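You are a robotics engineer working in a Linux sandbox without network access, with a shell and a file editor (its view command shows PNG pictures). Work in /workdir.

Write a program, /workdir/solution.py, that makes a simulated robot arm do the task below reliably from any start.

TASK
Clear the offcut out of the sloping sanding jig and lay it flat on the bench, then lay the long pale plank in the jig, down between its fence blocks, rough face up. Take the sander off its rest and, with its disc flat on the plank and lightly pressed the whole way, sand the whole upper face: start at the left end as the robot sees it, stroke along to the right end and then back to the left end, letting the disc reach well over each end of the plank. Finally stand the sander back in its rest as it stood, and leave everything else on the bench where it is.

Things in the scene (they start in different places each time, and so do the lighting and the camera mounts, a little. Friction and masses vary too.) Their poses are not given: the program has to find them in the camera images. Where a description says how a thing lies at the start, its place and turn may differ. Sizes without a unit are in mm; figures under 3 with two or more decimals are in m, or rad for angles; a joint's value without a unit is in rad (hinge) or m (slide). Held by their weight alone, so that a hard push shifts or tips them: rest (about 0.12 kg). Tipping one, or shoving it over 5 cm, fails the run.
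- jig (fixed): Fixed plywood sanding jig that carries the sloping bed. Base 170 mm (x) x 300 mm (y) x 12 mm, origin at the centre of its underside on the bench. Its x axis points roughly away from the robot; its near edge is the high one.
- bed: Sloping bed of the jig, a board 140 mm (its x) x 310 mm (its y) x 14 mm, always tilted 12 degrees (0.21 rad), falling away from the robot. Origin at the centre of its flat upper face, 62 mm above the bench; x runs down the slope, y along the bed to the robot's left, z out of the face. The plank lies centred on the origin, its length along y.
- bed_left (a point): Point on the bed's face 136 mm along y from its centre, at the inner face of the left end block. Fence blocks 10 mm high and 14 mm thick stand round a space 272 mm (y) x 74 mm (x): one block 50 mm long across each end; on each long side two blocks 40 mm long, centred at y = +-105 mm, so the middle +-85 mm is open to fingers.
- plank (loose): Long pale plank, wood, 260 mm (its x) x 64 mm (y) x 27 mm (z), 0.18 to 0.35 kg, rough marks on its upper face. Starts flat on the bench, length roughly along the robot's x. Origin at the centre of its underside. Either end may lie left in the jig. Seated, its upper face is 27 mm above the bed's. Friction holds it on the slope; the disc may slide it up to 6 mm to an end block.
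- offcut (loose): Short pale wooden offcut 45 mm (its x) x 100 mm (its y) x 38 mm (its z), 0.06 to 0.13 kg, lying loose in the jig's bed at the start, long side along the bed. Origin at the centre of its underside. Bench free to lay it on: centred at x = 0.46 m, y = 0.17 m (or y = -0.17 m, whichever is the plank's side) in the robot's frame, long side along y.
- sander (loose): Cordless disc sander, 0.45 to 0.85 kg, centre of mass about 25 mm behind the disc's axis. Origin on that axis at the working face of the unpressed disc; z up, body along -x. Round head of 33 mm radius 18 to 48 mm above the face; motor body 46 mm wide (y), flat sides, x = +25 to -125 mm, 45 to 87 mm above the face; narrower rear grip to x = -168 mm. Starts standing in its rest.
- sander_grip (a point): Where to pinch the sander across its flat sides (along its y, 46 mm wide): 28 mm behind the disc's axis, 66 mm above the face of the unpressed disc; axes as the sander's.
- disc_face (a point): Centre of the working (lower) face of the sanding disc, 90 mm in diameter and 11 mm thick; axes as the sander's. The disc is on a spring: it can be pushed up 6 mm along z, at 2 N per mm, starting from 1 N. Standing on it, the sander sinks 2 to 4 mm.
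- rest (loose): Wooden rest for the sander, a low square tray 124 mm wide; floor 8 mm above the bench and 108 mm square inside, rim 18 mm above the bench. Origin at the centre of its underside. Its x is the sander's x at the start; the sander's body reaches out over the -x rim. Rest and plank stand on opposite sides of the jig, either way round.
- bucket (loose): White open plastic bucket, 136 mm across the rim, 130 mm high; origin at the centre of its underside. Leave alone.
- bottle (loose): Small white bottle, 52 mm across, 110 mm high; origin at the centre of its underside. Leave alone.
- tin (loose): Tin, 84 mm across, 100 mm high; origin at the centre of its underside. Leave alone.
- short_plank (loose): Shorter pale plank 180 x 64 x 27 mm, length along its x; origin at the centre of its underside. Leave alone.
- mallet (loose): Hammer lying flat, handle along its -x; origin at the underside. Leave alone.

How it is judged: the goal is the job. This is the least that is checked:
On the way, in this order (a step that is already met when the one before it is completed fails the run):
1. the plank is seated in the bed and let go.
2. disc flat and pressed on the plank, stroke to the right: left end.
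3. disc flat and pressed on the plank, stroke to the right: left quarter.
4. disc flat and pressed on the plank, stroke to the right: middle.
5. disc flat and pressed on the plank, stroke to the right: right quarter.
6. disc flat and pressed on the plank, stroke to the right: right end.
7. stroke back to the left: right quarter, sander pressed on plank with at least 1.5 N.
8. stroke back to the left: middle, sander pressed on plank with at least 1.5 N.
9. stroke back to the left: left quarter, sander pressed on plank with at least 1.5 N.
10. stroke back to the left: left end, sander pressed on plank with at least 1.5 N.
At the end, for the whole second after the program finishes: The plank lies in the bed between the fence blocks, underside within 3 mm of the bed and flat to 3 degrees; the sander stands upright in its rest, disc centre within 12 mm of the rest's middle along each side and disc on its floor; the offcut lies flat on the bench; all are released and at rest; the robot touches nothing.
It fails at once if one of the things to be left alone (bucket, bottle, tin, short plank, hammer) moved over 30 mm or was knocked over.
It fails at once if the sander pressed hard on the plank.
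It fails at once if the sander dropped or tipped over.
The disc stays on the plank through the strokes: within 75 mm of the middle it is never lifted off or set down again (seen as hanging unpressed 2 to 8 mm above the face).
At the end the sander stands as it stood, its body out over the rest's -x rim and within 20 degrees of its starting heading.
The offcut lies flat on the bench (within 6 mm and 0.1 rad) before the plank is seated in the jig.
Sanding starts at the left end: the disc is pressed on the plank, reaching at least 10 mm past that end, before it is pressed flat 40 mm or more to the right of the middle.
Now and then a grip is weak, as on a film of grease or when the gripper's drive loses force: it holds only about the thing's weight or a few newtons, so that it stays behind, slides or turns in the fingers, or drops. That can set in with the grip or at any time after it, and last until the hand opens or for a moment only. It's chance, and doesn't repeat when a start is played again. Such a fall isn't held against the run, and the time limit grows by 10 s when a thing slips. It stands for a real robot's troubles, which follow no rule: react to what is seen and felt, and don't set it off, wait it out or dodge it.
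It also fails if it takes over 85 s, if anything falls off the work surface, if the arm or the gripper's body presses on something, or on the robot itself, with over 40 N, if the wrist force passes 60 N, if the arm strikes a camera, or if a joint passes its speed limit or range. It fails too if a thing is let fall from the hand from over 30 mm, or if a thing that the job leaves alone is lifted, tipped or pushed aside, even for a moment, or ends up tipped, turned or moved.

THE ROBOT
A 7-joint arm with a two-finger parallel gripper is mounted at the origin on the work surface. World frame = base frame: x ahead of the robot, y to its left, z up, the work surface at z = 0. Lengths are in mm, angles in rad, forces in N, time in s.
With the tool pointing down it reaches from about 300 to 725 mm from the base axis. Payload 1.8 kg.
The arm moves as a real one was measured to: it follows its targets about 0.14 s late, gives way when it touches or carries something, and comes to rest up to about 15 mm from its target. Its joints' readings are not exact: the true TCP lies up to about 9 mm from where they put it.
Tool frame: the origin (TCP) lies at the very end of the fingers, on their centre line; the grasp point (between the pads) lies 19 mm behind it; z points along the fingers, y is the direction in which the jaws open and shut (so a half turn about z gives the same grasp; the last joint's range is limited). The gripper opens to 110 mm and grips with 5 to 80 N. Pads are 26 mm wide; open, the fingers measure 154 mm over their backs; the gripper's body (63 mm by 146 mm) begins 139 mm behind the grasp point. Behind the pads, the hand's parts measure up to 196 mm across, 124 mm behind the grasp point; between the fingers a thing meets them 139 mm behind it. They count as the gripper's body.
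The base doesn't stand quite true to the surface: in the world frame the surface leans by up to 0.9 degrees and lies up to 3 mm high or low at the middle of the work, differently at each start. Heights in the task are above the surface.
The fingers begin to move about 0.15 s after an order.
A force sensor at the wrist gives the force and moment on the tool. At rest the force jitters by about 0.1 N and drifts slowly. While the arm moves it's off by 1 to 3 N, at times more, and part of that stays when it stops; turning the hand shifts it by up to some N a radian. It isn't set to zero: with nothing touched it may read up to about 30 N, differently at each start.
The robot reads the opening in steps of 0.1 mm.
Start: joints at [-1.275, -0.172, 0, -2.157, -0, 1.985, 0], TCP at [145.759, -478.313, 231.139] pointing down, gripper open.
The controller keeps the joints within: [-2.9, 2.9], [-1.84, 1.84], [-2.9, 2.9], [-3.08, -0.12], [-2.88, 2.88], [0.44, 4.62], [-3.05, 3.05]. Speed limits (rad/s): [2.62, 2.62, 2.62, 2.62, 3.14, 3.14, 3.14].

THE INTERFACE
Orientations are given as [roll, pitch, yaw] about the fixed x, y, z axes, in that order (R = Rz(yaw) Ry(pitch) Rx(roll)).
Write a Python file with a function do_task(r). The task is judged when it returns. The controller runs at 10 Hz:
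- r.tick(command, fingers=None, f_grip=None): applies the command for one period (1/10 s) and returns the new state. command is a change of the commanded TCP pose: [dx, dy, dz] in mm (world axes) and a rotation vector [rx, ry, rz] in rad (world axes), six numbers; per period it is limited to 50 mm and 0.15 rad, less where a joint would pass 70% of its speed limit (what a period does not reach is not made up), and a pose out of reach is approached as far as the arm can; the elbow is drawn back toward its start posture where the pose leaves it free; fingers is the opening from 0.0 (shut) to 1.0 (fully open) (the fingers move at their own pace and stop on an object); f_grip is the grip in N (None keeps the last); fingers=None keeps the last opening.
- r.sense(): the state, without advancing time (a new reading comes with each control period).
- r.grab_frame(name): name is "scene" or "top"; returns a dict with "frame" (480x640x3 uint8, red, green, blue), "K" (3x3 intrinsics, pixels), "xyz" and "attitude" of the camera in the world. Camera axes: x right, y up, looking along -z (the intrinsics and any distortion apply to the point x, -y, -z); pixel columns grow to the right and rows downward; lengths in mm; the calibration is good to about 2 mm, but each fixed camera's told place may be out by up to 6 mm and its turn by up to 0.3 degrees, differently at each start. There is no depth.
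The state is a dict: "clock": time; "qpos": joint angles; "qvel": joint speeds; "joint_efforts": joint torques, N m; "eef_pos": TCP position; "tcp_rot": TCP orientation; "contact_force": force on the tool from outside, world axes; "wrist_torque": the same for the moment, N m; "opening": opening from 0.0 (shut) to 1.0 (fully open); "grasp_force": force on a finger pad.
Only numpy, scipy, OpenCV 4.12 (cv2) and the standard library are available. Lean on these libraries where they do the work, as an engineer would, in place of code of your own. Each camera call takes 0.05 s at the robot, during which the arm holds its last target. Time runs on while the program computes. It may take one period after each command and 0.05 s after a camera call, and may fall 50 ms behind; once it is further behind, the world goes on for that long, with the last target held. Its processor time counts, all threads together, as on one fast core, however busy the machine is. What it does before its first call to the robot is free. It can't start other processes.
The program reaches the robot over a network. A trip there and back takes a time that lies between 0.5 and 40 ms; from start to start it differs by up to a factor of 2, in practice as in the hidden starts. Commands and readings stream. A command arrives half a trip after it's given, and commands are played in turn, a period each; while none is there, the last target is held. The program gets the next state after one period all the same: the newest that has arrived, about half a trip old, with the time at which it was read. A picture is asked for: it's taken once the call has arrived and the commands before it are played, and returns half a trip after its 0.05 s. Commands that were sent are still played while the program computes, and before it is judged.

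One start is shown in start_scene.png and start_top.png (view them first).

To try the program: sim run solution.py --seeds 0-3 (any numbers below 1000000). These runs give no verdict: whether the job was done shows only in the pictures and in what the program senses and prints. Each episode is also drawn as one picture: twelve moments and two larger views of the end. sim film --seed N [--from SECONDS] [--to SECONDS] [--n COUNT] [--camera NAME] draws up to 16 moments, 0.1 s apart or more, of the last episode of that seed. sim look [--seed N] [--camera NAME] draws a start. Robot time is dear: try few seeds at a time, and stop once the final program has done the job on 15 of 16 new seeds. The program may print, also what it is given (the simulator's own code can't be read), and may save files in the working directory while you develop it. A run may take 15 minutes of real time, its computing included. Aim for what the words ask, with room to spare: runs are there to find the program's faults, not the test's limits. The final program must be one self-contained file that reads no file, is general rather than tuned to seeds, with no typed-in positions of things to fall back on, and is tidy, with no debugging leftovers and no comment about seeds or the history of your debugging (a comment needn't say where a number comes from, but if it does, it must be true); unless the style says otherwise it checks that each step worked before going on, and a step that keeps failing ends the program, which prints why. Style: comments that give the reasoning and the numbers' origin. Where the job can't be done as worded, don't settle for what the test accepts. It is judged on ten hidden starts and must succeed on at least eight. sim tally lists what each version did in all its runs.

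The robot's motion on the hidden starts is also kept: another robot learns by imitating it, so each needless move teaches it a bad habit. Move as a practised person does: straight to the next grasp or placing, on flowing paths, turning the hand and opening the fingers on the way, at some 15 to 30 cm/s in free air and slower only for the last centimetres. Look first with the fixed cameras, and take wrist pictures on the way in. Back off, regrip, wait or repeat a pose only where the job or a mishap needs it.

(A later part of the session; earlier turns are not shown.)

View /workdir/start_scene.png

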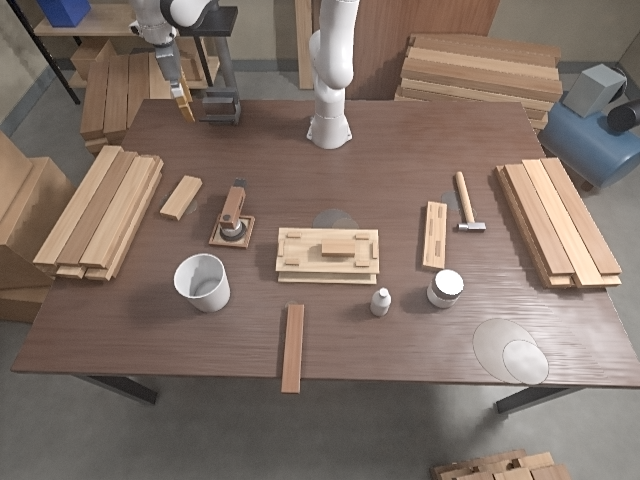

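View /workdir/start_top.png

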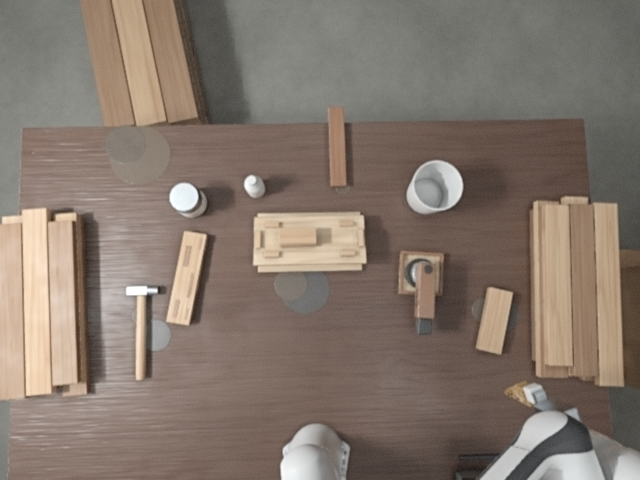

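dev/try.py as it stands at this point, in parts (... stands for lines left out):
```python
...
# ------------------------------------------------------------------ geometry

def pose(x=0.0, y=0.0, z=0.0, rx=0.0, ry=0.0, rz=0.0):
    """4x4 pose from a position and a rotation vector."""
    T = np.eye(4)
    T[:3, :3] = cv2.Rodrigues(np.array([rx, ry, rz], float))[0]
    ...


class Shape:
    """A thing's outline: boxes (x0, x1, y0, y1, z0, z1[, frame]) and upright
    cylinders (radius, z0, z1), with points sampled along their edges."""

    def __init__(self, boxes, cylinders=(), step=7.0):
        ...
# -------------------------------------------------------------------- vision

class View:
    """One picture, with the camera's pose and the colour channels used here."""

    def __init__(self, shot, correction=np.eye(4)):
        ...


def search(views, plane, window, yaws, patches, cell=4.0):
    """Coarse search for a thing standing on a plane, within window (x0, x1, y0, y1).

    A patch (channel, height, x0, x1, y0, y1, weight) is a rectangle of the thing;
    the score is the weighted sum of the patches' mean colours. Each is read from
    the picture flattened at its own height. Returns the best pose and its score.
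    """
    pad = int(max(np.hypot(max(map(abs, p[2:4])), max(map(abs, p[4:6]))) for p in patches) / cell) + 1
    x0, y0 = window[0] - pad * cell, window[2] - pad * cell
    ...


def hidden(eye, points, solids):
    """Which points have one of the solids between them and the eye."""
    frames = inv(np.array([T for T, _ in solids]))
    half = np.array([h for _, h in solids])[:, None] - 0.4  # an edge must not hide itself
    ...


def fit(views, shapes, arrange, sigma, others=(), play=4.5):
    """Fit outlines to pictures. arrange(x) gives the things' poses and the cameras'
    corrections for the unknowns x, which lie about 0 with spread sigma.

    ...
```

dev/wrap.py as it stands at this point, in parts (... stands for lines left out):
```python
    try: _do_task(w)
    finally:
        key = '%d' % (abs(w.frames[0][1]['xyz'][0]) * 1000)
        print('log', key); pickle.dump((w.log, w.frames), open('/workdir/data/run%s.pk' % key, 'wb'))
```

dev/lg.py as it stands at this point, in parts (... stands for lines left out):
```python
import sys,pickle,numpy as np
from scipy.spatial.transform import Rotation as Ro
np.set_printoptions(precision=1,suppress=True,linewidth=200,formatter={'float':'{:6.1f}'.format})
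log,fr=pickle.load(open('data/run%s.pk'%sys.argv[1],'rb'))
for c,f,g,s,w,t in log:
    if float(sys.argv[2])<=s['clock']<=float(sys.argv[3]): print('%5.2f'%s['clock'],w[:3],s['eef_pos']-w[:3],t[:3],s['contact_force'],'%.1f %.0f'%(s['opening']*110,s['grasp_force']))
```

```bash
cd /workdir; cat > solution.py <<'E'
"""Clear the jig, seat the plank, sand it and put the sander back.

Both cameras survey the bench once. From then on the arm hides the work from
the top camera, so the scene camera checks each step and measures how things sit
in the fingers. The plank has only 5 mm of play between the fence blocks, less
than the errors of the cameras and of the arm's readings, so those errors are
measured along the way: by seeing the gripper's body and by touching down.
Units are mm, rad, N and s unless said otherwise.
"""
from collections import deque

import cv2
import numpy as np
from numpy.linalg import inv, norm
from scipy.optimize import approx_fprime
from scipy.spatial.transform import Rotation

cv2.setNumThreads(1)  # all threads' processor time is charged, so more gain nothing


class Mishap(Exception):
    """A step went wrong in a way that another try may mend."""


class Failed(Exception):
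    """The job cannot go on."""


# ------------------------------------------------------------------ geometry

def pose(x=0.0, y=0.0, z=0.0, rx=0.0, ry=0.0, rz=0.0):
    """4x4 pose from a position and a rotation vector."""
    T = np.eye(4)
    T[:3, :3] = cv2.Rodrigues(np.array([rx, ry, rz], float))[0]
    T[:3, 3] = x, y, z
    return T


def pose_rpy(xyz, rpy):
    T = pose(*xyz)
    T[:3, :3] = Rotation.from_euler("xyz", rpy).as_matrix()
    return T


def twist(T):
    """The six numbers from which pose() makes T."""
    return np.r_[T[:3, 3], Rotation.from_matrix(T[:3, :3]).as_rotvec()]


def difference(A, B):
    """Shift and turn, in world axes, that take B to A."""
    return np.r_[A[:3, 3] - B[:3, 3], twist(A @ inv(B))[3:]]


def apply(T, points):
    return np.asarray(points) @ T[:3, :3].T + T[:3, 3]


def heading(T):
    return np.arctan2(T[1, 0], T[0, 0])


def tilt(T):
    return np.arccos(np.clip(T[2, 2], -1, 1))


def backed(T, distance):
    """The tool pose T, drawn back along the fingers."""
    return T @ pose(z=-distance)


def raised(T, height):
    """The tool pose T, drawn back along the fingers until it is at least this high."""
    return backed(T, max(height - T[2, 3], 0) / -T[2, 2])


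SAME = np.eye(4)
DOWN = pose(rx=np.pi)  # the tool, pointing down at a thing, jaws across the thing's y
HALF_TURN = pose(rz=np.pi)


class Shape:
    """A thing's outline: boxes (x0, x1, y0, y1, z0, z1[, frame]) and upright
    cylinders (radius, z0, z1), with points sampled along their edges."""

    def __init__(self, boxes, cylinders=(), step=7.0):
        self.solids, rows = [], []
        for box in boxes:
            lo, hi = np.array(box[0:6:2], float), np.array(box[1:6:2], float)
            T = (box[6] if len(box) > 6 else SAME) @ pose(*(lo + hi) / 2)
            half, axes = (hi - lo) / 2, T[:3, :3].T
            self.solids.append((T, half))
            for k in np.flatnonzero(half > 8):
                i, j = (k + 1) % 3, (k + 2) % 3
                reach = half[k] - 4  # corners are blurred: stay clear of them
                for t in np.linspace(-reach, reach, int(2 * reach / step) + 1):
                    for a, b in ((1, 1), (1, -1), (-1, 1), (-1, -1)):
                        n1, n2 = a * axes[i], b * axes[j]
                        rows.append((T[:3, 3] + t * axes[k] + half[i] * n1 + half[j] * n2, axes[k], n1, n2))
        up = np.array([0, 0, 1.0])
        for radius, z0, z1 in cylinders:
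            half = np.array([0.9 * radius, 0.4 * radius, (z1 - z0) / 2])
            for turn in np.arange(4) * np.pi / 4:  # four crossed boxes fill the circle
                self.solids.append((pose(z=(z0 + z1) / 2, rz=turn), half))
            for a in np.arange(0, 2 * np.pi, 0.8 * step / radius):
                out = np.array([np.cos(a), np.sin(a), 0])
                rows.append((radius * out + z0 * up, np.cross(up, out), out, -up))
                rows.append((radius * out + z1 * up, np.cross(up, out), out, up))
        # Each edge point has its tangent and the normals of the two faces that meet there.
        self.points, self.tangents, self.n1, self.n2 = np.array(rows).transpose(1, 0, 2)


# Sizes are the task's. What it leaves out was read off the camera pictures: the
# section of the sander's rear grip, the button on its top, the gripper's grey
# box, and the wrist and fingers (which matter only for what they hide).
BED = pose(z=62, ry=np.radians(12))
JIG = Shape([(-85, 85, -150, 150, 0, 12), (-70, 70, -155, 155, -14, 0, BED)]
            + [(-25, 25, y, y + 14, 0, 10, BED) for y in (-150, 136)]
            + [(x, x + 14, y, y + 40, 0, 10, BED) for x in (-51, 37) for y in (-125, 85)])
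PLANK = Shape([(-130, 130, -32, 32, 0, 27)], step=5.0)
OFFCUT = Shape([(-22.5, 22.5, -50, 50, 0, 38)], step=5.0)
REST = Shape([(-62, 62, y, y + 8, 0, 18) for y in (-62, 54)]
             + [(x, x + 8, -62, 62, 0, 18) for x in (-62, 54)])
SANDER = Shape([(-125, 25, -23, 23, 45, 87), (-168, -125, -19, 19, 49, 83)],
               [(45, 1, 11), (33, 18, 48), (11, 87, 89)])
HAND = Shape([(-25, 25, -73, 73, -230.5, -158)], step=5.0)
WRIST = Shape([(0, 92, -30, 30, -300, -255, pose(rz=np.pi / 4)), (-60, 60, -60, 60, -520, -330)],
              [(46, -330, -240)])
FINGER = Shape([(-14, 14, 0, 42, -158, -60), (-14, 14, 0, 20, -60, 0)])
SUNK = pose(z=-3)  # the standing sander sinks 2 to 4 mm onto its spring
IN_REST = pose(z=8) @ SUNK


# -------------------------------------------------------------------- vision

GREY, WOOD, PINK = range(3)


class View:
    """One picture, with the camera's pose and the colour channels used here."""

    def __init__(self, shot, correction):
        self.K = np.asarray(shot["K"]) * [1, -1, -1]  # the camera looks along -z, y up
        self.T = pose_rpy(shot["xyz"], shot["attitude"]) @ correction
        # Green minus blue is high on pale wood and low on the bench, in glare too;
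        # red minus green tells the pinker blocks from the jig's yellow plywood.
        mix = np.float32([[0.3, 0.6, 0.1], [0, 1, -1], [1, -1, 0]])
        self.image = cv2.transform(shot["frame"].astype(np.float32), mix)

    def project(self, points, T):
        q = apply(inv(self.T) @ T, points) @ self.K.T
        return q[..., :2] / q[..., 2:]


def slab(channel, z, hx, hy, margin=14):
    """Patches (see search) for a rectangle that stands out from a margin round it."""
    share = hx * hy / ((hx + margin) * (hy + margin) - hx * hy)
    return [(channel, z, -hx, hx, -hy, hy, 1 + share),
            (channel, z, -hx - margin, hx + margin, -hy - margin, hy + margin, -1 - share)]


JIG_LOOK = slab(WOOD, 45, 80, 155)
# Extra weight on the ends, where the short plank has no wood.
PLANK_LOOK = slab(WOOD, 27, 130, 32) + [(WOOD, 27, x, x + 33, -30, 30, 0.3) for x in (-128, 95)]
# A narrow pink body with a dark button, ending in a grey grip.
SANDER_LOOK = [(WOOD, 84, -122, -18, -20, 20, 1), (WOOD, 84, -164, -130, -16, 16, -0.7),
               (WOOD, 84, -122, -75, 32, 44, -0.15), (WOOD, 84, -122, -75, -44, -32, -0.15),
               (PINK, 84, -122, -18, -20, 20, 0.6), (PINK, 84, -164, -130, -16, 16, -0.4),
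               (PINK, 84, -8, 8, -8, 8, -0.2)]
# A wooden tray with the dark disc in it.
REST_LOOK = slab(WOOD, 15, 62, 62) + [(WOOD, 15, -62, 62, -62, 62, 0.6), (WOOD, 15, -34, 34, -34, 34, -0.6)]


def turns(limit):
    """Headings to search; at this spacing the plank's ends are never over 2 pixels out."""
    return np.arange(-limit, limit + 0.01, 0.08)


def search(views, plane, window, yaws, patches, cell=4.0):
    """Coarse search for a thing standing on a plane, within window (x0, x1, y0, y1).

    A patch (channel, height, x0, x1, y0, y1, weight) is a rectangle of the thing;
    the score is the weighted sum of the patches' mean colours. Each is read from
    the pictures flattened at its own height. Returns the best pose and its score.
    """
    pad = int(max(np.hypot(max(map(abs, p[2:4])), max(map(abs, p[4:6]))) for p in patches) / cell) + 1
    x0, y0 = window[0] - pad * cell, window[2] - pad * cell
    size = [int((window[k + 1] - window[k]) / cell) + 2 * pad + 1 for k in (0, 2)]

    def flatten(view, channel, z):
        H = view.K @ (inv(view.T) @ plane)[:3] @ [[cell, 0, x0], [0, cell, y0], [0, 0, z], [0, 0, 1]]
        return cv2.warpPerspective(view.image[..., channel], H, size, flags=cv2.INTER_LINEAR | cv2.WARP_INVERSE_MAP)

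    flat = {key: sum(flatten(view, *key) for view in views) / len(views) for key in {p[:2] for p in patches}}
    gx, gy = np.meshgrid(*[np.arange(-pad, pad + 1, dtype=np.float32) * cell] * 2)
    best, best_score = None, -np.inf
    for yaw in yaws:
        c, s = float(np.cos(yaw)), float(np.sin(yaw))
        u, v = c * gx + s * gy, c * gy - s * gx
        kernels = dict.fromkeys(flat, 0)
        for channel, z, u0, u1, v0, v1, weight in patches:
            inside = np.clip(np.min([u - u0, u1 - u, v - v0, v1 - v], 0) / cell + 0.5, 0, 1)
            kernels[channel, z] = kernels[channel, z] + inside * (weight / inside.sum())
        scores = sum(cv2.matchTemplate(flat[key], kernels[key], cv2.TM_CCORR) for key in flat)
        _, score, _, (i, j) = cv2.minMaxLoc(scores)
        if score > best_score:
            best, best_score = plane @ pose(window[0] + i * cell, window[2] + j * cell, rz=yaw), score
    return best, best_score


def hidden(eye, points, solids):
    """Which points have one of the solids between them and the eye."""
    frames = inv(np.array([T for T, _ in solids]))
    half = np.array([h for _, h in solids])[:, None] - 0.4  # an edge must not hide itself
    start = points @ frames[:, :3, :3].transpose(0, 2, 1) + frames[:, None, :3, 3]
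    ray = (frames[:, :3, :3] @ eye + frames[:, :3, 3])[:, None] - start + 1e-9
    a, b = (-half - start) / ray, (half - start) / ray
    enter, leave = np.minimum(a, b).max(2), np.maximum(a, b).min(2)
    return ((leave > enter) & (leave > 0)).any(0)


def match_edges(view, shape, T, solids, play):
    """Find the picture's edge at each visible edge point of a thing expected at T.

    With play > 0, the thing is first shifted (up to play pixels) and turned as a
    whole onto the strongest edges, so that no side settles on a neighbouring edge.
    Returns the points matched, their edges as lines (normal, distance from the
    picture's origin), weights, and the number of points that ought to have matched.
    """
    sight = apply(inv(T), view.T[:3, 3]) - shape.points
    faces = (np.sum(sight * shape.n1, 1) > 0).astype(int) + (np.sum(sight * shape.n2, 1) > 0)
    seen = np.flatnonzero(faces)
    seen = seen[~hidden(view.T[:3, 3], apply(T, shape.points[seen]), solids)]
    if len(seen) < 5:
        return np.zeros((0, 3)), np.zeros((0, 2)), np.zeros(0), np.zeros(0), 0
    points, rows, crease = shape.points[seen], np.arange(len(seen)), faces[seen] == 2
    at = view.project(points, T)
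    along = view.project(points + shape.tangents[seen], T) - at
    along /= norm(along, axis=1, keepdims=True)
    normal = along[:, ::-1] * [1, -1]
    offsets = np.arange(-2 * play - 3, 2 * play + 3.1, 0.5)
    grid = at[:, None] + offsets[:, None] * normal[:, None]
    profile = sum(cv2.remap(view.image, np.float32(grid + k * along[:, None]), None, cv2.INTER_CUBIC)
                  for k in (-1, 0, 1)) / 3
    # Colour counts three times: it is fainter than brightness, but shadows have little of it.
    slope = norm((profile[:, 2:] - profile[:, :-2]) * [1, 3, 3], axis=2)
    before, peak, after, offsets = slope[:, :-2], slope[:, 1:-1], slope[:, 2:], offsets[2:-2]
    expected = np.zeros(len(at))
    if play:
        spoke = at - at.mean(0)
        lever = (spoke[:, 0] * normal[:, 1] - spoke[:, 1] * normal[:, 0]) / norm(spoke, axis=1).max()
        steps = np.arange(-play, play + 0.1, 0.75)
        moves = np.stack(np.meshgrid(steps, steps, np.arange(-2.0, 2.1)), -1).reshape(-1, 3) @ np.c_[normal, lever].T
        index = np.clip((2 * (moves - offsets[0]) + 0.5).astype(int), 0, len(offsets) - 1)
        expected = moves[np.sqrt(peak)[rows, index].sum(1).argmax()]
    away = abs(offsets - expected[:, None])
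    merit = peak * ((peak > before) & (peak >= after) & (away <= 1.5)) * np.exp(-away ** 2 / 2)
    k = merit.argmax(1)
    # An outline has to stand clear of noise and grain. A crease between two visible
    # faces may not show at all in flat light, so it counts only where it is strong.
    found = (merit[rows, k] > 0) & (peak[rows, k] > np.where(crease, 20, 9))
    before, peak, after = (a[rows, k][found] for a in (before, peak, after))
    shift = offsets[k[found]] + 0.25 * (before - after) / (before - 2 * peak + after)  # the parabola's top
    return (points[found], normal[found], np.sum(at * normal, 1)[found] + shift,
            np.sqrt(np.minimum(peak / 40, 1)), np.sum(found | ~crease))


def fit(views, shapes, arrange, sigma, others=(), play=4.5):
    """Fit shapes to pictures. arrange(x) gives the shapes' poses and the cameras'
    corrections for the unknowns x, which lie about 0 with spread sigma; others are
    (shape, pose) pairs that may be in the way.

    Returns x and, for each shape, the share of its edge points that lie on an edge.
    """
    x = np.zeros(len(sigma))
    told = [view.T for view in views]

    def misses(x):
        poses, corrections = arrange(x * sigma)
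        for view, T, correction in zip(views, told, corrections):
            view.T = T @ correction
        return [np.sum(view.project(points, poses[i]) * normal, 1) - distance
                for view, i, points, normal, distance, _, _ in matches]

    def residuals(x):
        # Neighbouring points share their errors, so each counts as good to 1.2 pixels only.
        return np.r_[np.concatenate(misses(x)) * weight / 1.2, x]

    for play in (play, 0, 0, 0):  # match, then take one Gauss-Newton step
        poses, _ = arrange(x * sigma)
        solids = [(T @ S, half) for shape, T in [*zip(shapes, poses), *others] for S, half in shape.solids]
        matches = [(view, i, *match_edges(view, shape, poses[i], solids, play))
                   for view in views for i, shape in enumerate(shapes)]
        weight = np.concatenate([match[5] for match in matches])
        if not play:
            weight = weight / np.hypot(1, np.concatenate(misses(x)) / 0.6)  # discount stray matches
        x = x - np.linalg.lstsq(approx_fprime(x, residuals, 1e-3), residuals(x), rcond=None)[0]
        left = misses(x)
    good, total = np.zeros((2, len(shapes)))
    for (_, i, *_, count), miss in zip(matches, left):
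        good[i] += np.sum(abs(miss) < 0.8)
        total[i] += count
    return x * sigma, good / np.maximum(total, 20)


SEEN = 0.5  # share of edge points that must match; true fits give about 0.6 to 1
# Spreads for refit(): a thing lying on a known plane, and one lying anyhow.
SLIDING = np.array([6, 6, 0, 0, 0, 0.05])
ANYHOW = np.array([10, 10, 10, 0.1, 0.1, 0.1])


# ----------------------------------------------------------------------- arm

STROKE = 110.0
# Modified Denavit-Hartenberg rows (a, d, alpha) in m and the last joint's distance
# from the TCP; they reproduce the TCP that the robot reports.
LINKS = [(0, 0.333, 0), (0, 0, -np.pi / 2), (0, 0.316, np.pi / 2), (0.0825, 0, np.pi / 2),
         (-0.0825, 0.384, -np.pi / 2), (0, 0, np.pi / 2), (0.088, 0, np.pi / 2)]
TOOL = 0.3483
# The arm is a soft spring with sticky joints. These figures (SI units) were fitted
# to logged moves: at the flange for shifting, for turning, then for each joint.
STIFFNESS = 199, 12.2, np.array([36, 12.2, 32, 15, 29, 14.9, 9.3])
DAMPING = 19.5, 1.83, np.array([4.8, 3.4, 4.7, 3.4, 2.7, 1.4, 1.2])
FRICTION = np.array([0.95, 0.41, 0.37, 0.59, 0.74, 0.27, 0.33])
ELBOW_RETURN = 0.8  # rate at which the controller draws joint 3 back to zero
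INERTIA = 2.4, 0, np.array([0.4, 0.5, 0.4, 0.1, 0.08, 0.08, 0.06])  # a lumped stand-in for the links
TO_SI = np.repeat([1e-3, 1], 3)


def lead(q, velocity, acceleration, error, load):
    """How far the commanded pose must lead the wanted one to overcome the arm's
    damping, inertia and friction and to carry a load."""
    frames = [SAME]
    for (a, d, alpha), angle in zip(LINKS, q):
        frames.append(frames[-1] @ pose(x=a, rx=alpha) @ pose(z=d, rz=angle))
    axes, origins = np.array(frames[1:])[:, :3, 2:].transpose(2, 0, 1)
    flange, tip = (np.cross(axes, origins[-1] + length * axes[-1] - origins) for length in (0.13, TOOL))
    J = np.c_[tip, axes].T
    undo = np.linalg.pinv(J)
    K, D, M = (a * flange @ flange.T + b * axes @ axes.T + np.diag(c) for a, b, c in (STIFFNESS, DAMPING, INERTIA))
    speeds = undo @ (velocity * TO_SI) - ELBOW_RETURN * q[2] * (np.eye(7) - undo @ J)[2]
    # Friction is also countered toward any remaining error, or a stuck joint would
    # stay stuck; countering only 90% of it keeps the arm from hunting.
    sense = np.tanh((speeds + 4 * undo @ (error * TO_SI)) / 0.03)
    torque = D @ speeds + M @ undo @ (acceleration * TO_SI) + 0.9 * FRICTION * sense + J[2] * load
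    return J @ np.linalg.solve(K, torque) / TO_SI


def to_coordinates(T):
    """Position and roll, pitch, yaw from pointing down: paths are straight in these."""
    return np.r_[T[:3, 3], Rotation.from_matrix((T @ DOWN)[:3, :3]).as_euler("xyz")]


def from_coordinates(c):
    return pose_rpy(c[:3], c[3:]) @ DOWN


class Offset:
    """Where the cameras' world has the TCP, less where the joints' readings put it.

    It varies slowly over the bench, so it is a Gaussian process: some 4 mm in common
    and some 3 mm that changes over 300 mm, together the size of the task's error limits.
    """

    def __init__(self):
        self.notes = np.zeros((0, 8))  # place, direction, offset along it, its spread
        self.pull = np.zeros((0, 3))

    @staticmethod
    def kernel(a, b):
        return 4.0 ** 2 + 3.0 ** 2 * np.exp(-0.5 * np.sum((a - b) ** 2, -1) / 300 ** 2)

    def at(self, place):
        return self.kernel(self.notes[:, :3], place) @ self.pull

    def note(self, place, direction, miss, spread):
        """At this place the offset along direction turned out larger than thought, by miss."""
        self.notes = np.vstack([self.notes, np.r_[place, direction, direction @ self.at(place) + miss, spread]])
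        places, H, value, spread = self.notes[:, :3], self.notes[:, 3:6], self.notes[:, 6], self.notes[:, 7]
        covariance = self.kernel(places[:, None], places) * (H @ H.T) + np.diag(spread ** 2)
        self.pull = H * np.linalg.solve(covariance, value)[:, None]


class Arm:
    """Streams smooth, corrected motion. All poses given to it are in the cameras' world."""

    # Straight legs are averaged over half a second, which rounds their corners and
    # eases their ends: one move flows into the next without a stop.
    SMOOTH = np.array([1, 2, 2, 2, 1]) / 8

    def __init__(self, r):
        self.r, self.state, self.offset = r, r.sense(), Offset()
        self.sent = self.reading()
        self.error, self.trims = np.zeros(6), deque([np.zeros(6)] * 3, 3)
        self.forces = deque([self.state["contact_force"]] * 10, 10)
        self.opening, self.grip = STROKE, 40.0
        self.width = None  # the gap between the fingers, while they hold a thing
        self.load = 0.0
        self.halt(to_coordinates(self.sent))

    def reading(self):
        return pose_rpy(self.state["eef_pos"], self.state["tcp_rot"])

    def tcp(self):
        return pose(*self.offset.at(self.state["eef_pos"])) @ self.reading()

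    def gap(self):
        return self.state["opening"] * STROKE

    def force(self, count=2):
        return np.mean(list(self.forces)[-count:], 0)

    def push(self):
        """The force's latest change; the sensor's zero wanders, so only changes are trusted."""
        return self.forces[-1] - np.median(list(self.forces)[:-2], 0)

    def weak(self):
        """Whether the fingers press with clearly less than they were told to."""
        return self.state["grasp_force"] < 0.8 * self.grip

    def parts(self):
        """The hand's shapes and poses, for what they hide."""
        T, out = self.tcp(), pose(y=self.gap() / 2)
        return [(HAND, T), (WRIST, T), (FINGER, T @ out), (FINGER, T @ HALF_TURN @ out)]

    def halt(self, c):
        """Drop what is left of the path and hold these coordinates."""
        self.trail, self.wanted = deque([c] * 5, 5), deque([c] * 3, 3)

    def step(self, c=None, nudge=(0, 0, 0)):
        """One control period toward coordinates c (or the last ones), shifted by nudge."""
        self.trail.append(self.trail[-1] if c is None else c)
        self.wanted.append(self.SMOOTH @ self.trail + np.r_[nudge, 0, 0, 0])
        last, now, ahead = map(from_coordinates, self.wanted)
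        come, go = difference(now, last), difference(ahead, now)
        # The gains are about half of those at which the fitted arm model begins to ring.
        extra = (lead(self.state["qpos"], (come + go) / 0.2, (go - come) / 0.01, self.error, self.load)
                 + 0.55 * self.error + self.trims[-1])
        target = pose(*(now[:3, 3] + extra[:3]), *extra[3:]) @ pose(*-now[:3, 3]) @ now
        self.state = self.r.tick(difference(target, self.sent), self.opening / STROKE, self.grip)
        self.sent = target
        self.forces.append(self.state["contact_force"])
        # Led like this, the arm is read half a period behind the wanted pose.
        self.error = difference(from_coordinates((self.wanted[0] + self.wanted[1]) / 2), self.reading())
        limit = np.repeat([20, 0.08], 3)
        self.trims.append(np.clip(self.trims[-1] + 0.2 * self.error, -limit, limit))
        if self.width and self.gap() < self.width - 12:
            self.width, self.load = None, 0.0
            raise Mishap("it slipped out of the fingers")
        if norm(self.push()) > 20:  # half of what the gripper's body may press with
            self.yield_to(self.push() / norm(self.push()))
            raise Mishap("the hand ran into something")

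    def yield_to(self, direction):
        """Stop against a contact that pushes this way, and stop leaning on it."""
        c = self.wanted[1].copy()
        c[:3] += direction * ((self.state["eef_pos"] - c[:3]) @ direction)
        self.halt(c)
        self.error = np.zeros(6)
        self.trims.extend([self.trims[0]] * 3)
        self.forces.extend([self.forces[-1]] * 10)

    def line(self, T, speed):
        """Coordinates, a period apart, from the path's end so far to T; the hand turns at up to 1 rad/s."""
        start, end = self.trail[-1], to_coordinates(pose(*-self.offset.at(T[:3, 3])) @ T)
        seconds = max(norm((end - start)[:3]) / speed, norm((end - start)[3:]))
        return list(np.linspace(start, end, max(round(seconds * 10), 1) + 1)[1:])

    def move(self, T, speed=280):
        for c in self.line(T, speed):
            self.step(c)

    def settle(self, within):
        """Let the path run out."""
        for k in range(12):
            self.step()
            if k >= 3 and norm(self.trail[-1][:3] - self.state["eef_pos"]) < within:
                return

    def feel(self, T, beyond=15):
        """Creep along the fingers through T until something pushes back.
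        Returns how far short of T that was, or None if nothing did."""
        up = -T[:3, 2]
        path = self.line(backed(T, -beyond), 28)
        for c in path + path[-1:] * 5:
            self.step(c)
            # Braking can fake the force, but only a contact also holds the arm back.
            if self.push() @ up > 3.5 and self.error[:3] @ up < -0.5:
                self.yield_to(up)
                return (self.tcp() - T)[:3, 3] @ up
        return None

    def close(self, width, grip):
        self.opening, self.grip = 0.0, grip
        for k in range(12):
            before = self.gap()
            self.step()
            if k >= 2 and abs(self.gap() - before) < 1:
                break
        if abs(self.gap() - width) > 8:  # the soft pads give 2 to 4 mm
            raise Mishap("the fingers did not close on it")
        self.width = self.gap()

    def release(self, opening):
        self.opening, self.width, self.load = opening, None, 0.0
        for _ in range(10):
            self.step()
            if self.gap() > opening - 5:
                return


# ----------------------------------------------------------------------- job

class Thing:
    """Something to carry: its shape and pose, how it is held, and its usual weight."""

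    def __init__(self, name, shape, T, hold, width, grip, weight):
        self.name, self.shape, self.T, self.grip, self.weight = name, shape, T, grip, weight
        self.best_hold = self.hold = hold  # the TCP's pose in the thing's frame
        self.width = width
        self.opening = width + 24  # room for the errors, yet clear of the neighbours


TIP = 4.0  # the fingertips stay this far above the underside of the wooden pieces
CLEAR = 112.0  # height at which things pass over the jig (82 mm) and the sander (94 mm)
REACH_OVER = 118.0  # the disc's centre at a stroke's end: its rim is 33 mm past the plank
PRESS = 6.5  # near the middle of the spring's range of 1 to 13 N
TRIES = 4


class Job:
    def __init__(self, r):
        self.r, self.arm = r, Arm(r)
        self.corrections = {"top": SAME, "scene": SAME}
        self.sanded = False
        self.survey()

    # Looking

    def view(self, name="scene"):
        return View(self.r.grab_frame(name), self.corrections[name])

    def survey(self):
        """Find everything, and fit the bench's lean and the cameras' errors along with it."""
        views = [self.view("top"), self.view("scene")]
        # The windows span what the arm can reach in front of it.
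        jig, _ = search(views, SAME, (380, 725, -200, 200), turns(0.4), JIG_LOOK)
        offcut, _ = search(views, jig @ BED, (-20, 20, -88, 88), turns(0.32), slab(PINK, 38, 22.5, 50, 10))
        on_bed = inv(jig @ BED) @ offcut
        # Plank and sander are on opposite sides. The bucket may hide the plank's end from the scene camera.
        sides = [(280, 700, jig[1, 3] + 170, 560), (280, 700, -560, jig[1, 3] - 170)]
        planks = [search(views[:1], SAME, side, turns(0.8), PLANK_LOOK) for side in sides]
        sanders = [search(views, SAME, side, turns(0.8), SANDER_LOOK + REST_LOOK) for side in sides]
        (plank, _), (rest, _) = max(zip(planks, sanders[::-1]), key=lambda pair: pair[0][1] + pair[1][1])

        def lean(x):
            return pose(*jig[:2, 3], *x[:3]) @ pose(*-jig[:2, 3])

        def arrange(x):
            bench, slide = lean(x), [pose(a, b, rz=c) for a, b, c in x[15:].reshape(-1, 3)]
            J = bench @ jig @ slide[0]
            return ([J, J @ BED @ on_bed @ slide[1], bench @ plank @ slide[2], bench @ rest @ IN_REST @ slide[3]],
                    [pose(*x[3:9]), pose(*x[9:15])])

        # The bench's and the cameras' spreads are about half the task's limits, the lean's a third.
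        sigma = np.r_[1.7, 0.005, 0.005, np.tile(np.repeat([3, 0.0025], 3), 2), np.tile([10, 10, 0.1], 4)]
        x, shares = fit(views, [JIG, OFFCUT, PLANK, SANDER], arrange, sigma)
        for name, share in zip(("jig", "offcut", "plank", "sander"), shares):
            if share < 0.35:
                raise Failed(f"cannot find the {name}")
        (self.jig, offcut, plank, sander), corrections = arrange(x)
        self.corrections = dict(zip(("top", "scene"), corrections))
        self.bench = lean(x)
        self.rest = sander @ inv(IN_REST)  # good to a few mm; measured properly once it is empty
        self.offcut = Thing("offcut", OFFCUT, offcut, pose(z=TIP, rz=-np.pi / 2) @ DOWN, 45, 40, 1.0)
        self.plank = Thing("plank", PLANK, plank, pose(z=TIP) @ DOWN, 64, 60, 2.6)
        # 8 mm above the task's pinch point, so that the fingertips clear the round head.
        self.sander = Thing("sander", SANDER, sander, pose(-28, 0, 55) @ DOWN, 46, 80, 6.4)

    def refit(self, views, shape, T, sigma, pivot=SAME, play=4.5):
        """Refine one thing's pose, with spreads sigma along and about the pivot's axes."""
        free = np.flatnonzero(sigma)

        def arrange(x):
            return [T @ pivot @ pose(*np.eye(6)[:, free] @ x) @ inv(pivot)], [SAME] * len(views)

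        others = self.arm.parts() + ([] if shape is JIG else [(JIG, self.jig)])
        x, (share,) = fit(views, [shape], arrange, np.asarray(sigma)[free], others, play)
        return arrange(x)[0][0], share

    def look(self):
        """Take a picture while the hand is still, and learn from it where the hand truly is."""
        view, T = self.view(), self.arm.tcp()
        shift, (share,) = fit([view], [HAND], lambda x: ([pose(*x) @ T], [SAME]), np.array([6, 6]), [(WRIST, T)])
        if share > SEEN:
            # One camera cannot tell a sideways shift from one along its line of sight.
            sight = apply(T, [0, 0, -190]) - view.T[:3, 3]
            directions = np.c_[np.eye(2), -sight[:2] / sight[2]]
            place = self.arm.state["eef_pos"]
            thought = self.arm.offset.at(place)
            for direction, miss in zip(directions, shift):
                self.arm.offset.note(place, direction, miss - direction @ (self.arm.offset.at(place) - thought), 1.0)
        return view

    def look_in_hand(self, thing):
        """Measure how the thing sits in the fingers. The jaws centre it, so it can
        mainly have slid between the pads or turned about them."""
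        view = self.look()
        tcp, pads = self.arm.tcp(), thing.hold @ pose(z=-15)
        sigma = [6, 2, 1.5, 0.004, 0.03, 0.015]
        T, share = self.refit([view], thing.shape, tcp @ inv(thing.hold), sigma, pads)
        if share < SEEN + 0.1:
            guesses = [tcp @ pose(x, 0, z - 15, ry=turn) @ inv(pads)
                       for x, z in ((0, 0), (0, 15), (-20, 5), (20, 5)) for turn in (-0.24, -0.12, 0, 0.12, 0.24)]
            T, share = max((self.refit([view], thing.shape, guess, sigma, pads) for guess in guesses),
                           key=lambda found: found[1])
        if share < SEEN - 0.1:
            raise Mishap("cannot see how it sits in the fingers")
        thing.hold = inv(T) @ tcp
        return view

    def find(self, thing):
        """Find a thing after a mishap: where it last stood, or else near where the hand lost it."""
        arm = self.arm
        T, share = self.refit([self.look()], thing.shape, thing.T, SLIDING)
        if share > SEEN + 0.15:
            thing.T = T
            return
        # Draw the arm in toward its base, from where it hides nothing of the work.
        lost = arm.tcp()
        arm.move(raised(lost, 190), 200)
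        arm.move(pose(300, lost[1, 3] / 3, 220, rz=heading(lost)) @ DOWN)
        arm.settle(10)
        views = [self.view("top"), self.view("scene")]
        bed = self.jig @ BED
        if thing is self.sander:
            places = [(plane @ SUNK, SANDER_LOOK) for plane in (self.bench, self.bench @ pose(z=14), bed @ pose(z=27))]
        else:
            size = thing.shape.points.max(0)
            wood, pink = (slab(channel, size[2], *size[:2]) for channel in (WOOD, PINK))
            places = [(self.bench, wood), (bed, pink), (bed @ pose(z=10), pink)]
            if thing is self.plank:  # it may also lean on either end of the jig, or on its high edge
                places += [(self.jig @ pose(y=side * 155, z=66, rx=-side * slope), wood + pink)
                           for side in (1, -1) for slope in (0.25, 0.4)]
                places += [(self.jig @ pose(x=-68, z=77, ry=-slope), wood + pink) for slope in (0.3, 0.45)]
        found = []
        for plane, patches in places:
            x, y, _ = apply(inv(plane), lost[:3, 3])
            T, _ = search(views, plane, (x - 150, x + 150, y - 150, y + 150),
                          turns(np.pi if thing is self.sander else np.pi / 2), patches)
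            T, _ = self.refit(views, thing.shape, T, ANYHOW)
            found.append(self.refit(views, thing.shape, T, ANYHOW))
        T, share = max(found, key=lambda candidate: candidate[1])
        if share < SEEN or tilt(T) > 0.6:
            raise Failed(f"the {thing.name} does not lie anywhere that it can be picked up from")
        thing.T = T

    # Handling

    def travel(self, T, above, height=CLEAR):
        """Up, over and down to a pose this far above T."""
        arm = self.arm
        here = pose(*arm.offset.at(arm.trail[-1][:3])) @ from_coordinates(arm.trail[-1])
        if norm(apply(inv(T), here[:3, 3])[:2]) > 15 or norm(difference(T, here)[3:]) > 0.3:
            if here[2, 3] < height - 5:
                arm.move(raised(here, height), 220)
            arm.move(raised(backed(T, above + 30), height))
        elif apply(inv(T), here[:3, 3])[2] > -above:
            return
        arm.move(backed(T, above), 160)

    def take(self, thing, touch=False):
        """Grip the thing and lift it just clear. With touch, the fingertips first feel
        for the surface that it lies on, as the readings may be 9 mm out in height."""
        arm = self.arm
        if thing is not self.sander and abs(heading(thing.T @ thing.best_hold) - heading(arm.tcp())) > np.pi / 2:
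            thing.T = thing.T @ HALF_TURN  # the same thing, with less to turn
        grasp = thing.T @ thing.best_hold
        if arm.gap() > thing.opening or arm.tcp()[2, 3] > grasp[2, 3] + 30 or norm((arm.tcp() - grasp)[:3, 3]) < 60:
            arm.opening = thing.opening
        self.travel(grasp, 14, max(CLEAR, grasp[2, 3] + 60))
        if touch:
            early = arm.feel(backed(grasp, -TIP))
            if early is None or early > 16:
                raise Mishap("the fingertips did not find the surface under it")
            arm.offset.note(arm.state["eef_pos"], thing.T[:3, 2], -early, 0.6)
        arm.move(grasp, 50)
        arm.settle(2.5)
        free = arm.force()
        arm.close(thing.width, thing.grip)
        self.look()
        # Closing has centred the thing between the jaws and squared it to them.
        slid = twist(inv(grasp) @ arm.tcp())
        thing.hold = thing.best_hold @ pose(x=slid[0], z=slid[2], ry=slid[4])
        self.lift(thing, free[2] if thing is self.sander else None)

    def lift(self, thing, unloaded=None):
        """Lift straight off. If the grip proves weak, set the thing down again at once."""
        arm = self.arm
        start = arm.tcp()
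        thing.T = start @ inv(thing.hold)
        arm.load = thing.weight
        for c in arm.line(backed(start, 50), 100):
            arm.step(c)
            if arm.weak():
                self.put(thing, thing.T)
                raise Mishap("the grip is weak")

    def put(self, thing, T):
        """Lower the thing until it stands, and let go."""
        target = T @ thing.hold
        self.travel(target, 12)
        self.arm.feel(target)
        self.arm.release(thing.opening)
        thing.T = T

    def persist(self, step, thing):
        """Do a step; after a mishap, find the thing again and start the step afresh."""
        for attempt in range(TRIES):
            try:
                if attempt:
                    if self.arm.width:  # still in the hand: back to where it came from
                        self.travel(thing.T @ thing.hold, 20, CLEAR + thing.hold[2, 3])
                        self.put(thing, thing.T)
                    else:
                        self.arm.halt(self.arm.wanted[-1])
                        self.arm.release(thing.opening)
                    self.find(thing)
                return step(first=not attempt)
            except Mishap as mishap:
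                print(f"{self.arm.state['clock']:.1f} s, {thing.name}: {mishap}")
        raise Failed(f"handling the {thing.name} went wrong {TRIES} times")

    # The steps

    def room(self, spot):
        """The gap between an offcut lying at spot and the jig or the plank."""
        outline = apply(spot, OFFCUT.points)
        return min(norm(np.maximum(abs(apply(inv(T), outline)[:, :2]) - half, 0), axis=1).min()
                   for T, half in ((self.jig, (85, 155)), (self.plank.T, (130, 32))))

    def clear_offcut(self, first):
        offcut = self.offcut
        lying = inv(self.bench) @ offcut.T
        if abs(lying[2, 3]) < 6 and tilt(lying) < 0.1 and self.room(offcut.T) > 30:
            return
        # The task's free place, moved in as far as needed to leave room for the
        # fingers: the jig's corner can reach right up to it.
        side = np.sign(self.plank.T[1, 3] - self.jig[1, 3])
        shifts = sorted(np.mgrid[0:120:10, 0:120:10].reshape(2, -1).T, key=norm)
        spots = (self.bench @ pose(460 - dx, side * (170 - dy)) for dx, dy in shifts)
        spot = next((spot for spot in spots if self.room(spot) > 38), None)
        if spot is None:
            raise Failed("no room on the bench for the offcut")
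        self.take(offcut, touch=first)
        if heading(offcut.T @ offcut.hold) > 0:
            spot = spot @ HALF_TURN
        self.put(offcut, spot)
        view = self.look()
        offcut.T, share = self.refit([view], OFFCUT, spot, SLIDING)
        if share < SEEN:
            raise Mishap("it is not lying where it was put")
        # The plank will be guided in by this camera alone, so take the empty jig as it sees it.
        jig, share = self.refit([view], JIG, self.jig, SLIDING, play=0)
        if share > SEEN:
            self.jig = jig

    def seat_plank(self, first):
        arm, plank, bed = self.arm, self.plank, self.jig @ BED
        if not first and self.seated(plank.T):
            return
        self.take(plank, touch=first)
        # Turn its far end inward, away from the bucket or tin beyond it; the bucket's
        # rim may overhang that end, so the plank also draws back as it rises.
        turn = np.angle(np.exp(1j * (heading(plank.T) - heading(bed))))
        seat = bed @ pose(rz=np.pi / 2 * np.sign(turn if abs(turn) > 0.9 else bed[1, 3] - plank.T[1, 3]))
        if plank.T[2, 3] < 15:
            arm.move(pose(x=-25) @ raised(plank.T @ plank.hold, CLEAR + TIP), 220)
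        for _ in range(3):
            self.travel(seat @ plank.hold, 24)
            arm.move(backed(seat @ plank.hold, 20), 60)
            arm.settle(4)
            self.look_in_hand(plank)
            arm.move(backed(seat @ plank.hold, 15), 50)
            early = arm.feel(seat @ plank.hold)
            if early is not None and early < 5:  # a fence block would stop it 10 mm early
                break
            print("the plank did not go down between the fence blocks")
        arm.release(plank.opening)
        plank.T, share = self.refit([self.look()], PLANK, seat, SLIDING)
        if early is None or early >= 5 or share < SEEN or not self.seated(plank.T):
            raise Mishap("it is not seated")

    def seated(self, T):
        """Whether a plank at T is down inside the fence (272 x 74 mm), give or take 3 mm of seeing."""
        points = apply(inv(self.jig @ BED) @ T, PLANK.points)
        return bool(np.all(abs(points[:, :2]) < [37 + 3, 136 + 3]) and points[:, 2].max() < 27 + 5)

    def use_sander(self, first):
        if self.sanded and self.resting(self.sander.T):
            return
        self.take(self.sander)
        if not self.sanded:
            self.sand()
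        self.return_sander()

    def sand(self):
        arm, sander = self.arm, self.sander
        # Follow the plank's own middle line, but keep the bed's axes: y to the robot's left.
        bed = self.jig @ BED
        face = bed @ pose(*apply(inv(bed), self.plank.T[:3, 3])[:2], 27)
        left, right, up = face @ pose(y=REACH_OVER), face @ pose(y=-REACH_OVER), face[:3, 2]
        height = CLEAR + 10 + sander.hold[2, 3]  # the plank's high edge is at 95 mm
        arm.move(raised(sander.T @ pose(x=-15) @ sander.hold, height), 220)  # a little back, away from the bucket
        self.travel(left @ sander.hold, 16, height)
        arm.settle(4)
        gripped = sander.hold
        view = self.look_in_hand(sander)
        rest, share = self.refit([view], REST, self.rest, SLIDING, play=2.25)
        if share > SEEN:
            self.rest = rest
        moved = twist(sander.hold @ inv(gripped))
        if norm(moved[3:]) > 0.06 or abs(moved[2]) > 6:
            raise Mishap("it has shifted in the fingers")
        # Unshifted, its attitude is known better from the level rest than from the picture.
        sander.hold = pose(*(sander.hold - gripped)[:2, 3]) @ gripped
        hanging = arm.force()
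        depth = arm.feel(left @ sander.hold)
        if depth is None:
            raise Mishap("the disc did not meet the plank")
        arm.load = sander.weight - PRESS

        def press(c=None):
            # The force reading is 1 to 3 N out while the arm moves, so it only trims the
            # depth slowly; the arm's position does the rest, on a spring of 2 N per mm.
            nonlocal trim
            pressed = (arm.force() - hanging) @ up
            trim = np.clip(trim + 0.06 * (pressed - PRESS), -7, 5)
            arm.step(c, up * trim)
            felt.append(pressed)

        trim, felt = -0.8, []
        for _ in range(3):
            press()
        for end in (right, left):
            path = arm.line(backed(end @ sander.hold, depth), 95)
            for c in path + path[-1:] * 3:
                press(c)
        press()
        arm.halt(arm.wanted[-1])
        if np.convolve(felt[3:], np.ones(5) / 5, "valid").min() < 1.5:
            self.lift(sander)
            raise Mishap("the disc did not stay pressed on the plank")
        self.sanded = True
        self.lift(sander)

    def return_sander(self):
        arm, sander = self.arm, self.sander
        home = self.rest @ IN_REST
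        height = CLEAR + 10 + sander.hold[2, 3]
        if norm((arm.tcp() - home @ sander.hold)[:2, 3]) > 60:
            self.travel(home @ pose(x=-15) @ sander.hold, 70, height)  # from behind, away from the bucket
        arm.move(backed(home @ sander.hold, 26), 140)
        arm.settle(4)
        self.look_in_hand(sander)
        arm.move(backed(home @ sander.hold, 16), 60)
        early = arm.feel(home @ sander.hold)
        arm.release(sander.opening)
        sander.T, share = self.refit([self.look()], SANDER, home, SLIDING)
        if early is None or early > 7 or share < SEEN or not self.resting(sander.T):  # the rim is 10 mm high
            raise Mishap("it is not down in its rest")

    def resting(self, T):
        x = abs(twist(inv(self.rest @ IN_REST) @ T))
        return bool(np.all(x < [11, 11, 5, 0.06, 0.06, 0.25]))

    def finish(self):
        """Lift the hand clear and see that the work has stayed as it was left."""
        self.arm.move(raised(self.arm.tcp(), 140), 200)
        self.arm.settle(10)
        view = self.view()
        for thing, in_place in ((self.plank, self.seated), (self.sander, self.resting)):
            T, share = self.refit([view], thing.shape, thing.T, SLIDING)
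            if share < SEEN - 0.1 or not in_place(T):
                raise Failed(f"the {thing.name} is not seen in its place at the end")


def do_task(r):
    try:
        job = Job(r)
        job.persist(job.clear_offcut, job.offcut)
        job.persist(job.seat_plank, job.plank)
        job.persist(job.use_sander, job.sander)
        job.finish()
        print("done")
    except (Failed, Mishap) as reason:
        print("stopped:", reason)
E
cat > dev/wrap.py <<'E'


_do_task = do_task
_names = {id(JIG): 'jig', id(PLANK): 'plank', id(OFFCUT): 'offcut', id(SANDER): 'sander', id(REST): 'rest', id(HAND): 'hand'}
_cur = {}
def _t(): return '%.1f' % _cur['r'].sense()['clock']
_fit = fit
def fit(views, shapes, arrange, sigma, others=(), play=4.5):
    x, q = _fit(views, shapes, arrange, sigma, others, play)
    s = np.asarray(sigma); y = x * np.where(s < .5, 57.3, 1)
    _cur['out'].append('%s %s %s q%s' % (_t(), _names[id(shapes[0])], np.round(y if len(x) < 9 else y[:3], 1), q)); return x, q
_feel = Arm.feel
def _f(s, T, *a, **k):
    d = _feel(s, T, *a, **k); _cur['out'].append('%s FEEL %s lat %s off %s' % (_t(), d if d is None else round(d, 1), np.round(twist(inv(T) @ s.tcp())[:2], 1), np.round(s.offset.at(s.state['eef_pos']), 1))); return d
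Arm.feel = _f
class _Rec:
    def __init__(s, r): s.r, s.log, s.frames, s.wk = r, [], [], False
    def sense(s): return s.r.sense()
    def tick(s, c, f=None, g=None):
        import sys
        fr = sys._getframe(1); a = fr.f_locals['self']; st = []
        while fr and len(st) < 6: st.append(fr.f_code.co_name); fr = fr.f_back
        f, g = _inject(s, a, st, f, g)
        o = s.r.tick(c, f, g); s.log.append((np.array(c), f, g, o, a.wanted[-1].copy(), a.trims[-1].copy(), a.error.copy(), st))
        wk = bool(a.width) and abs(o['grasp_force'] - a.grip) > 4
        if wk != s.wk: _cur['out'].append('%s !!! grip %.0f gap %.1f in %s' % (_t(), o['grasp_force'], o['opening'] * 110, st[1:4]))
        s.wk = wk; return o
    def grab_frame(s, n):
        o = s.r.grab_frame(n); s.frames.append((n, o, s.r.sense())); return o
def _inject(s, a, st, f, g): return f, g
def do_task(r):
    import pickle
    np.set_printoptions(precision=2, suppress=True, linewidth=200)
    w = _Rec(r); _cur.update(r=r, out=[])
    try: _do_task(w)
    finally:
        key = '%d' % (abs(w.frames[0][1]['xyz'][0]) * 1000)
        P = [i for i, l in enumerate(w.log) if 'press' in l[7]]
        if len(P) > 50:
            k = max(i for i, l in enumerate(w.log[:P[0]]) if 'settle' in l[7]); z = (w.log[k][3]['contact_force'] + w.log[k - 1][3]['contact_force']) / 2
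            R = Rotation.from_euler('xyz', w.log[P[5]][3]['tcp_rot']).as_matrix() * [1, -1, -1]
            F = np.array([(w.log[i][3]['contact_force'] - z) @ R for i in P]); n = len(F) // 2; a, b = F[8:n - 2].mean(0), F[n + 6:-4].mean(0)
            print('press min %.1f max %.1f mean %.1f mu %.2f' % (F[:, 2].min(), F[:, 2].max(), F[:, 2].mean(), (a[1] - b[1]) / (a[2] + b[2])), 'err', abs(np.array([w.log[i][6] for i in P])).max(0) * np.repeat([1, 57], 3))
        print(' | '.join(_cur['out']))
        print('log', key); pickle.dump((w.log, w.frames), open('/workdir/data/run%s.pk' % key, 'wb'))
E
cat > dev/lg.py <<'E'
import sys,pickle,numpy as np
np.set_printoptions(precision=1,suppress=True,linewidth=200,formatter={'float':'{:5.1f}'.format})
log,fr=pickle.load(open('data/run%s.pk'%sys.argv[1],'rb'))
for i,(c,f,g,s,w,t,e,st) in enumerate(log[:-1]):
    if float(sys.argv[2])<=s['clock']<=float(sys.argv[3]): print('%5.2f'%s['clock'],s['eef_pos'],log[i+1][6][:3],s['contact_force'],'%.1f %.0f'%(s['opening']*110,s['grasp_force']),*st[1:3])
E
cat solution.py dev/wrap.py > dev/try.py; sim run dev/try.py --seeds 0-1
```

```text
seed 0: ran (38.35 s, 0.15 s of it while the program computed)
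  peaks (forces smoothed over 0.04 s; joint_speed as a share of its limit): {'wrist_N': 7.63, 'joint_speed': 0.42}
  printed:
    done
    press min 3.1 max 11.1 mean 6.2 mu 0.21 err [5.43 2.94 4.37 0.43 0.31 0.3 ]
    0.3 jig [2.  0.2 0.1] q[0.82 0.85 0.96 0.8 ] | 3.9 FEEL 6.0 lat [ 3.  -0.7] off [0. 0. 0.] | 5.2 hand [-2.2 -4.2] q[0.73] | 8.1 FEEL -2.2 lat [ 0.1 -0.9] off [-2.8 -3.4 -4.9] | 8.5 hand [-1.   7.8] q[0.6] | 8.5 offcut [-1.1  4.3  1. ] q[0.84] | 8.5 jig [ 0.2 -0.2  0.1] q[0.75] | 12.2 FEEL -1.9 lat [-0.1 -0.9] off [-3.7  4.1 -4.8] | 13.4 hand [-1.4 -0. ] q[0.9] | 16.3 hand [0.6 1.4] q[0.73] | 16.3 plank [-6.1  1.7 -0.4 -0.   0.  -0.2] q[0.78] | 17.5 FEEL 0.5 lat [ 0.2 -0.7] off [-3.  -1.7 -5.5] | 17.9 hand [-0.5  0.8] q[0.79] | 17.9 plank [ 1.7  0.6 -0.4] q[0.81] | 22.0 hand [1.5 1.4] q[0.72] | 24.6 hand [-0.2  0.5] q[0.88] | 24.6 sander [-1.  -1.   0.1  0.   0.9 -0.1] q[0.71] | 24.6 rest [-3.7 -0.5  0.2] q[0.73] | 25.8 FEEL -3.0 lat [-0.5 -1.8] off [-2.7 -2.5 -5.4] | 34.6 hand [0.6 0.8] q[0.71] | 34.6 sander [ 0.5  0.4  0.4 -0.  -0.1  0.3] q[0.8] | 35.8 FEEL 1.2 lat [1.9 0.9] off [-1.4 -0.5 -4.7] | 36.2 hand [-0.7 -1.1] q[0.65] | 36.2 sander [ 1.8 -0.7  0.3] q[0.84] | 37.0 plank [ 0.  -0.   0.1] q[0.88] | 37.0 sander [ 0.   0.1 -0.1] q[0.81]
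    log 457103
seed 1: ran (41.35 s, 0.12 s of it while the program computed)
  peaks (forces smoothed over 0.04 s; joint_speed as a share of its limit): {'wrist_N': 7.95, 'joint_speed': 0.47}
  printed:
    done
    press min 4.1 max 10.9 mean 6.4 mu 0.27 err [5.49 4.64 4.05 0.4  0.22 0.28]
    0.2 jig [ 0.3 -0.2  0.3] q[0.78 0.85 0.76 0.72] | 4.0 FEEL 4.2 lat [ 2.8 -0.5] off [0. 0. 0.] | 5.3 hand [-3.4  1.7] q[0.68] | 8.3 FEEL -0.0 lat [-1.  -1.8] off [-3.3  1.3 -3.1] | 8.7 hand [1.6 4.2] q[0.71] | 8.7 offcut [-0.8  4.6  0.5] q[0.93] | 8.7 jig [ 0.1 -0.2  0.1] q[0.8] | 12.4 FEEL -0.5 lat [ 0.1 -0.5] off [-2.4  5.1 -4. ] | 13.7 hand [-4.1  1.3] q[0.74] | 19.9 hand [-0.9  0.6] q[0.76] | 19.9 plank [ 0.5 -0.3  0.1  0.   0.1  0.2] q[0.86] | 21.1 FEEL 0.2 lat [-0.3  0.9] off [-4.   2.1 -3.4] | 21.5 hand [1.7 0.7] q[0.68] | 21.5 plank [ 0.5 -1.9 -0.1] q[0.92] | 25.2 hand [ 1.2 -0.5] q[0.84] | 27.8 hand [ 6.9 -2.8] q[0.52] | 27.8 sander [-3.2 -2.2 -0.2  0.  -0.6  0.3] q[0.73] | 27.8 rest [0.4 1.3 1. ] q[0.78] | 29.0 FEEL -3.8 lat [ 0.4 -0.9] off [-1.3  0.7 -5.2] | 37.6 hand [-1.4 -0.1] q[0.79] | 37.6 sander [ 0.   2.1  0.4 -0.   0.4 -0.1] q[0.69] | 38.8 FEEL 1.6 lat [ 1.5 -1. ] off [-2.4  1.3 -2.7] | 39.2 hand [-0.2 -0.6] q[0.89] | 39.2 sander [3.2 0.3 1.1] q[0.78] | 40.0 plank [-0.   0.1  0.1] q[0.91] | 40.0 sander [-0.   0.1 -0.9] q[0.77]
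    log 454774
seed 0 drawn, picture: /workdir/pics/film_19_0.png
seed 1 drawn, picture: /workdir/pics/film_19_1.png
2 run
```

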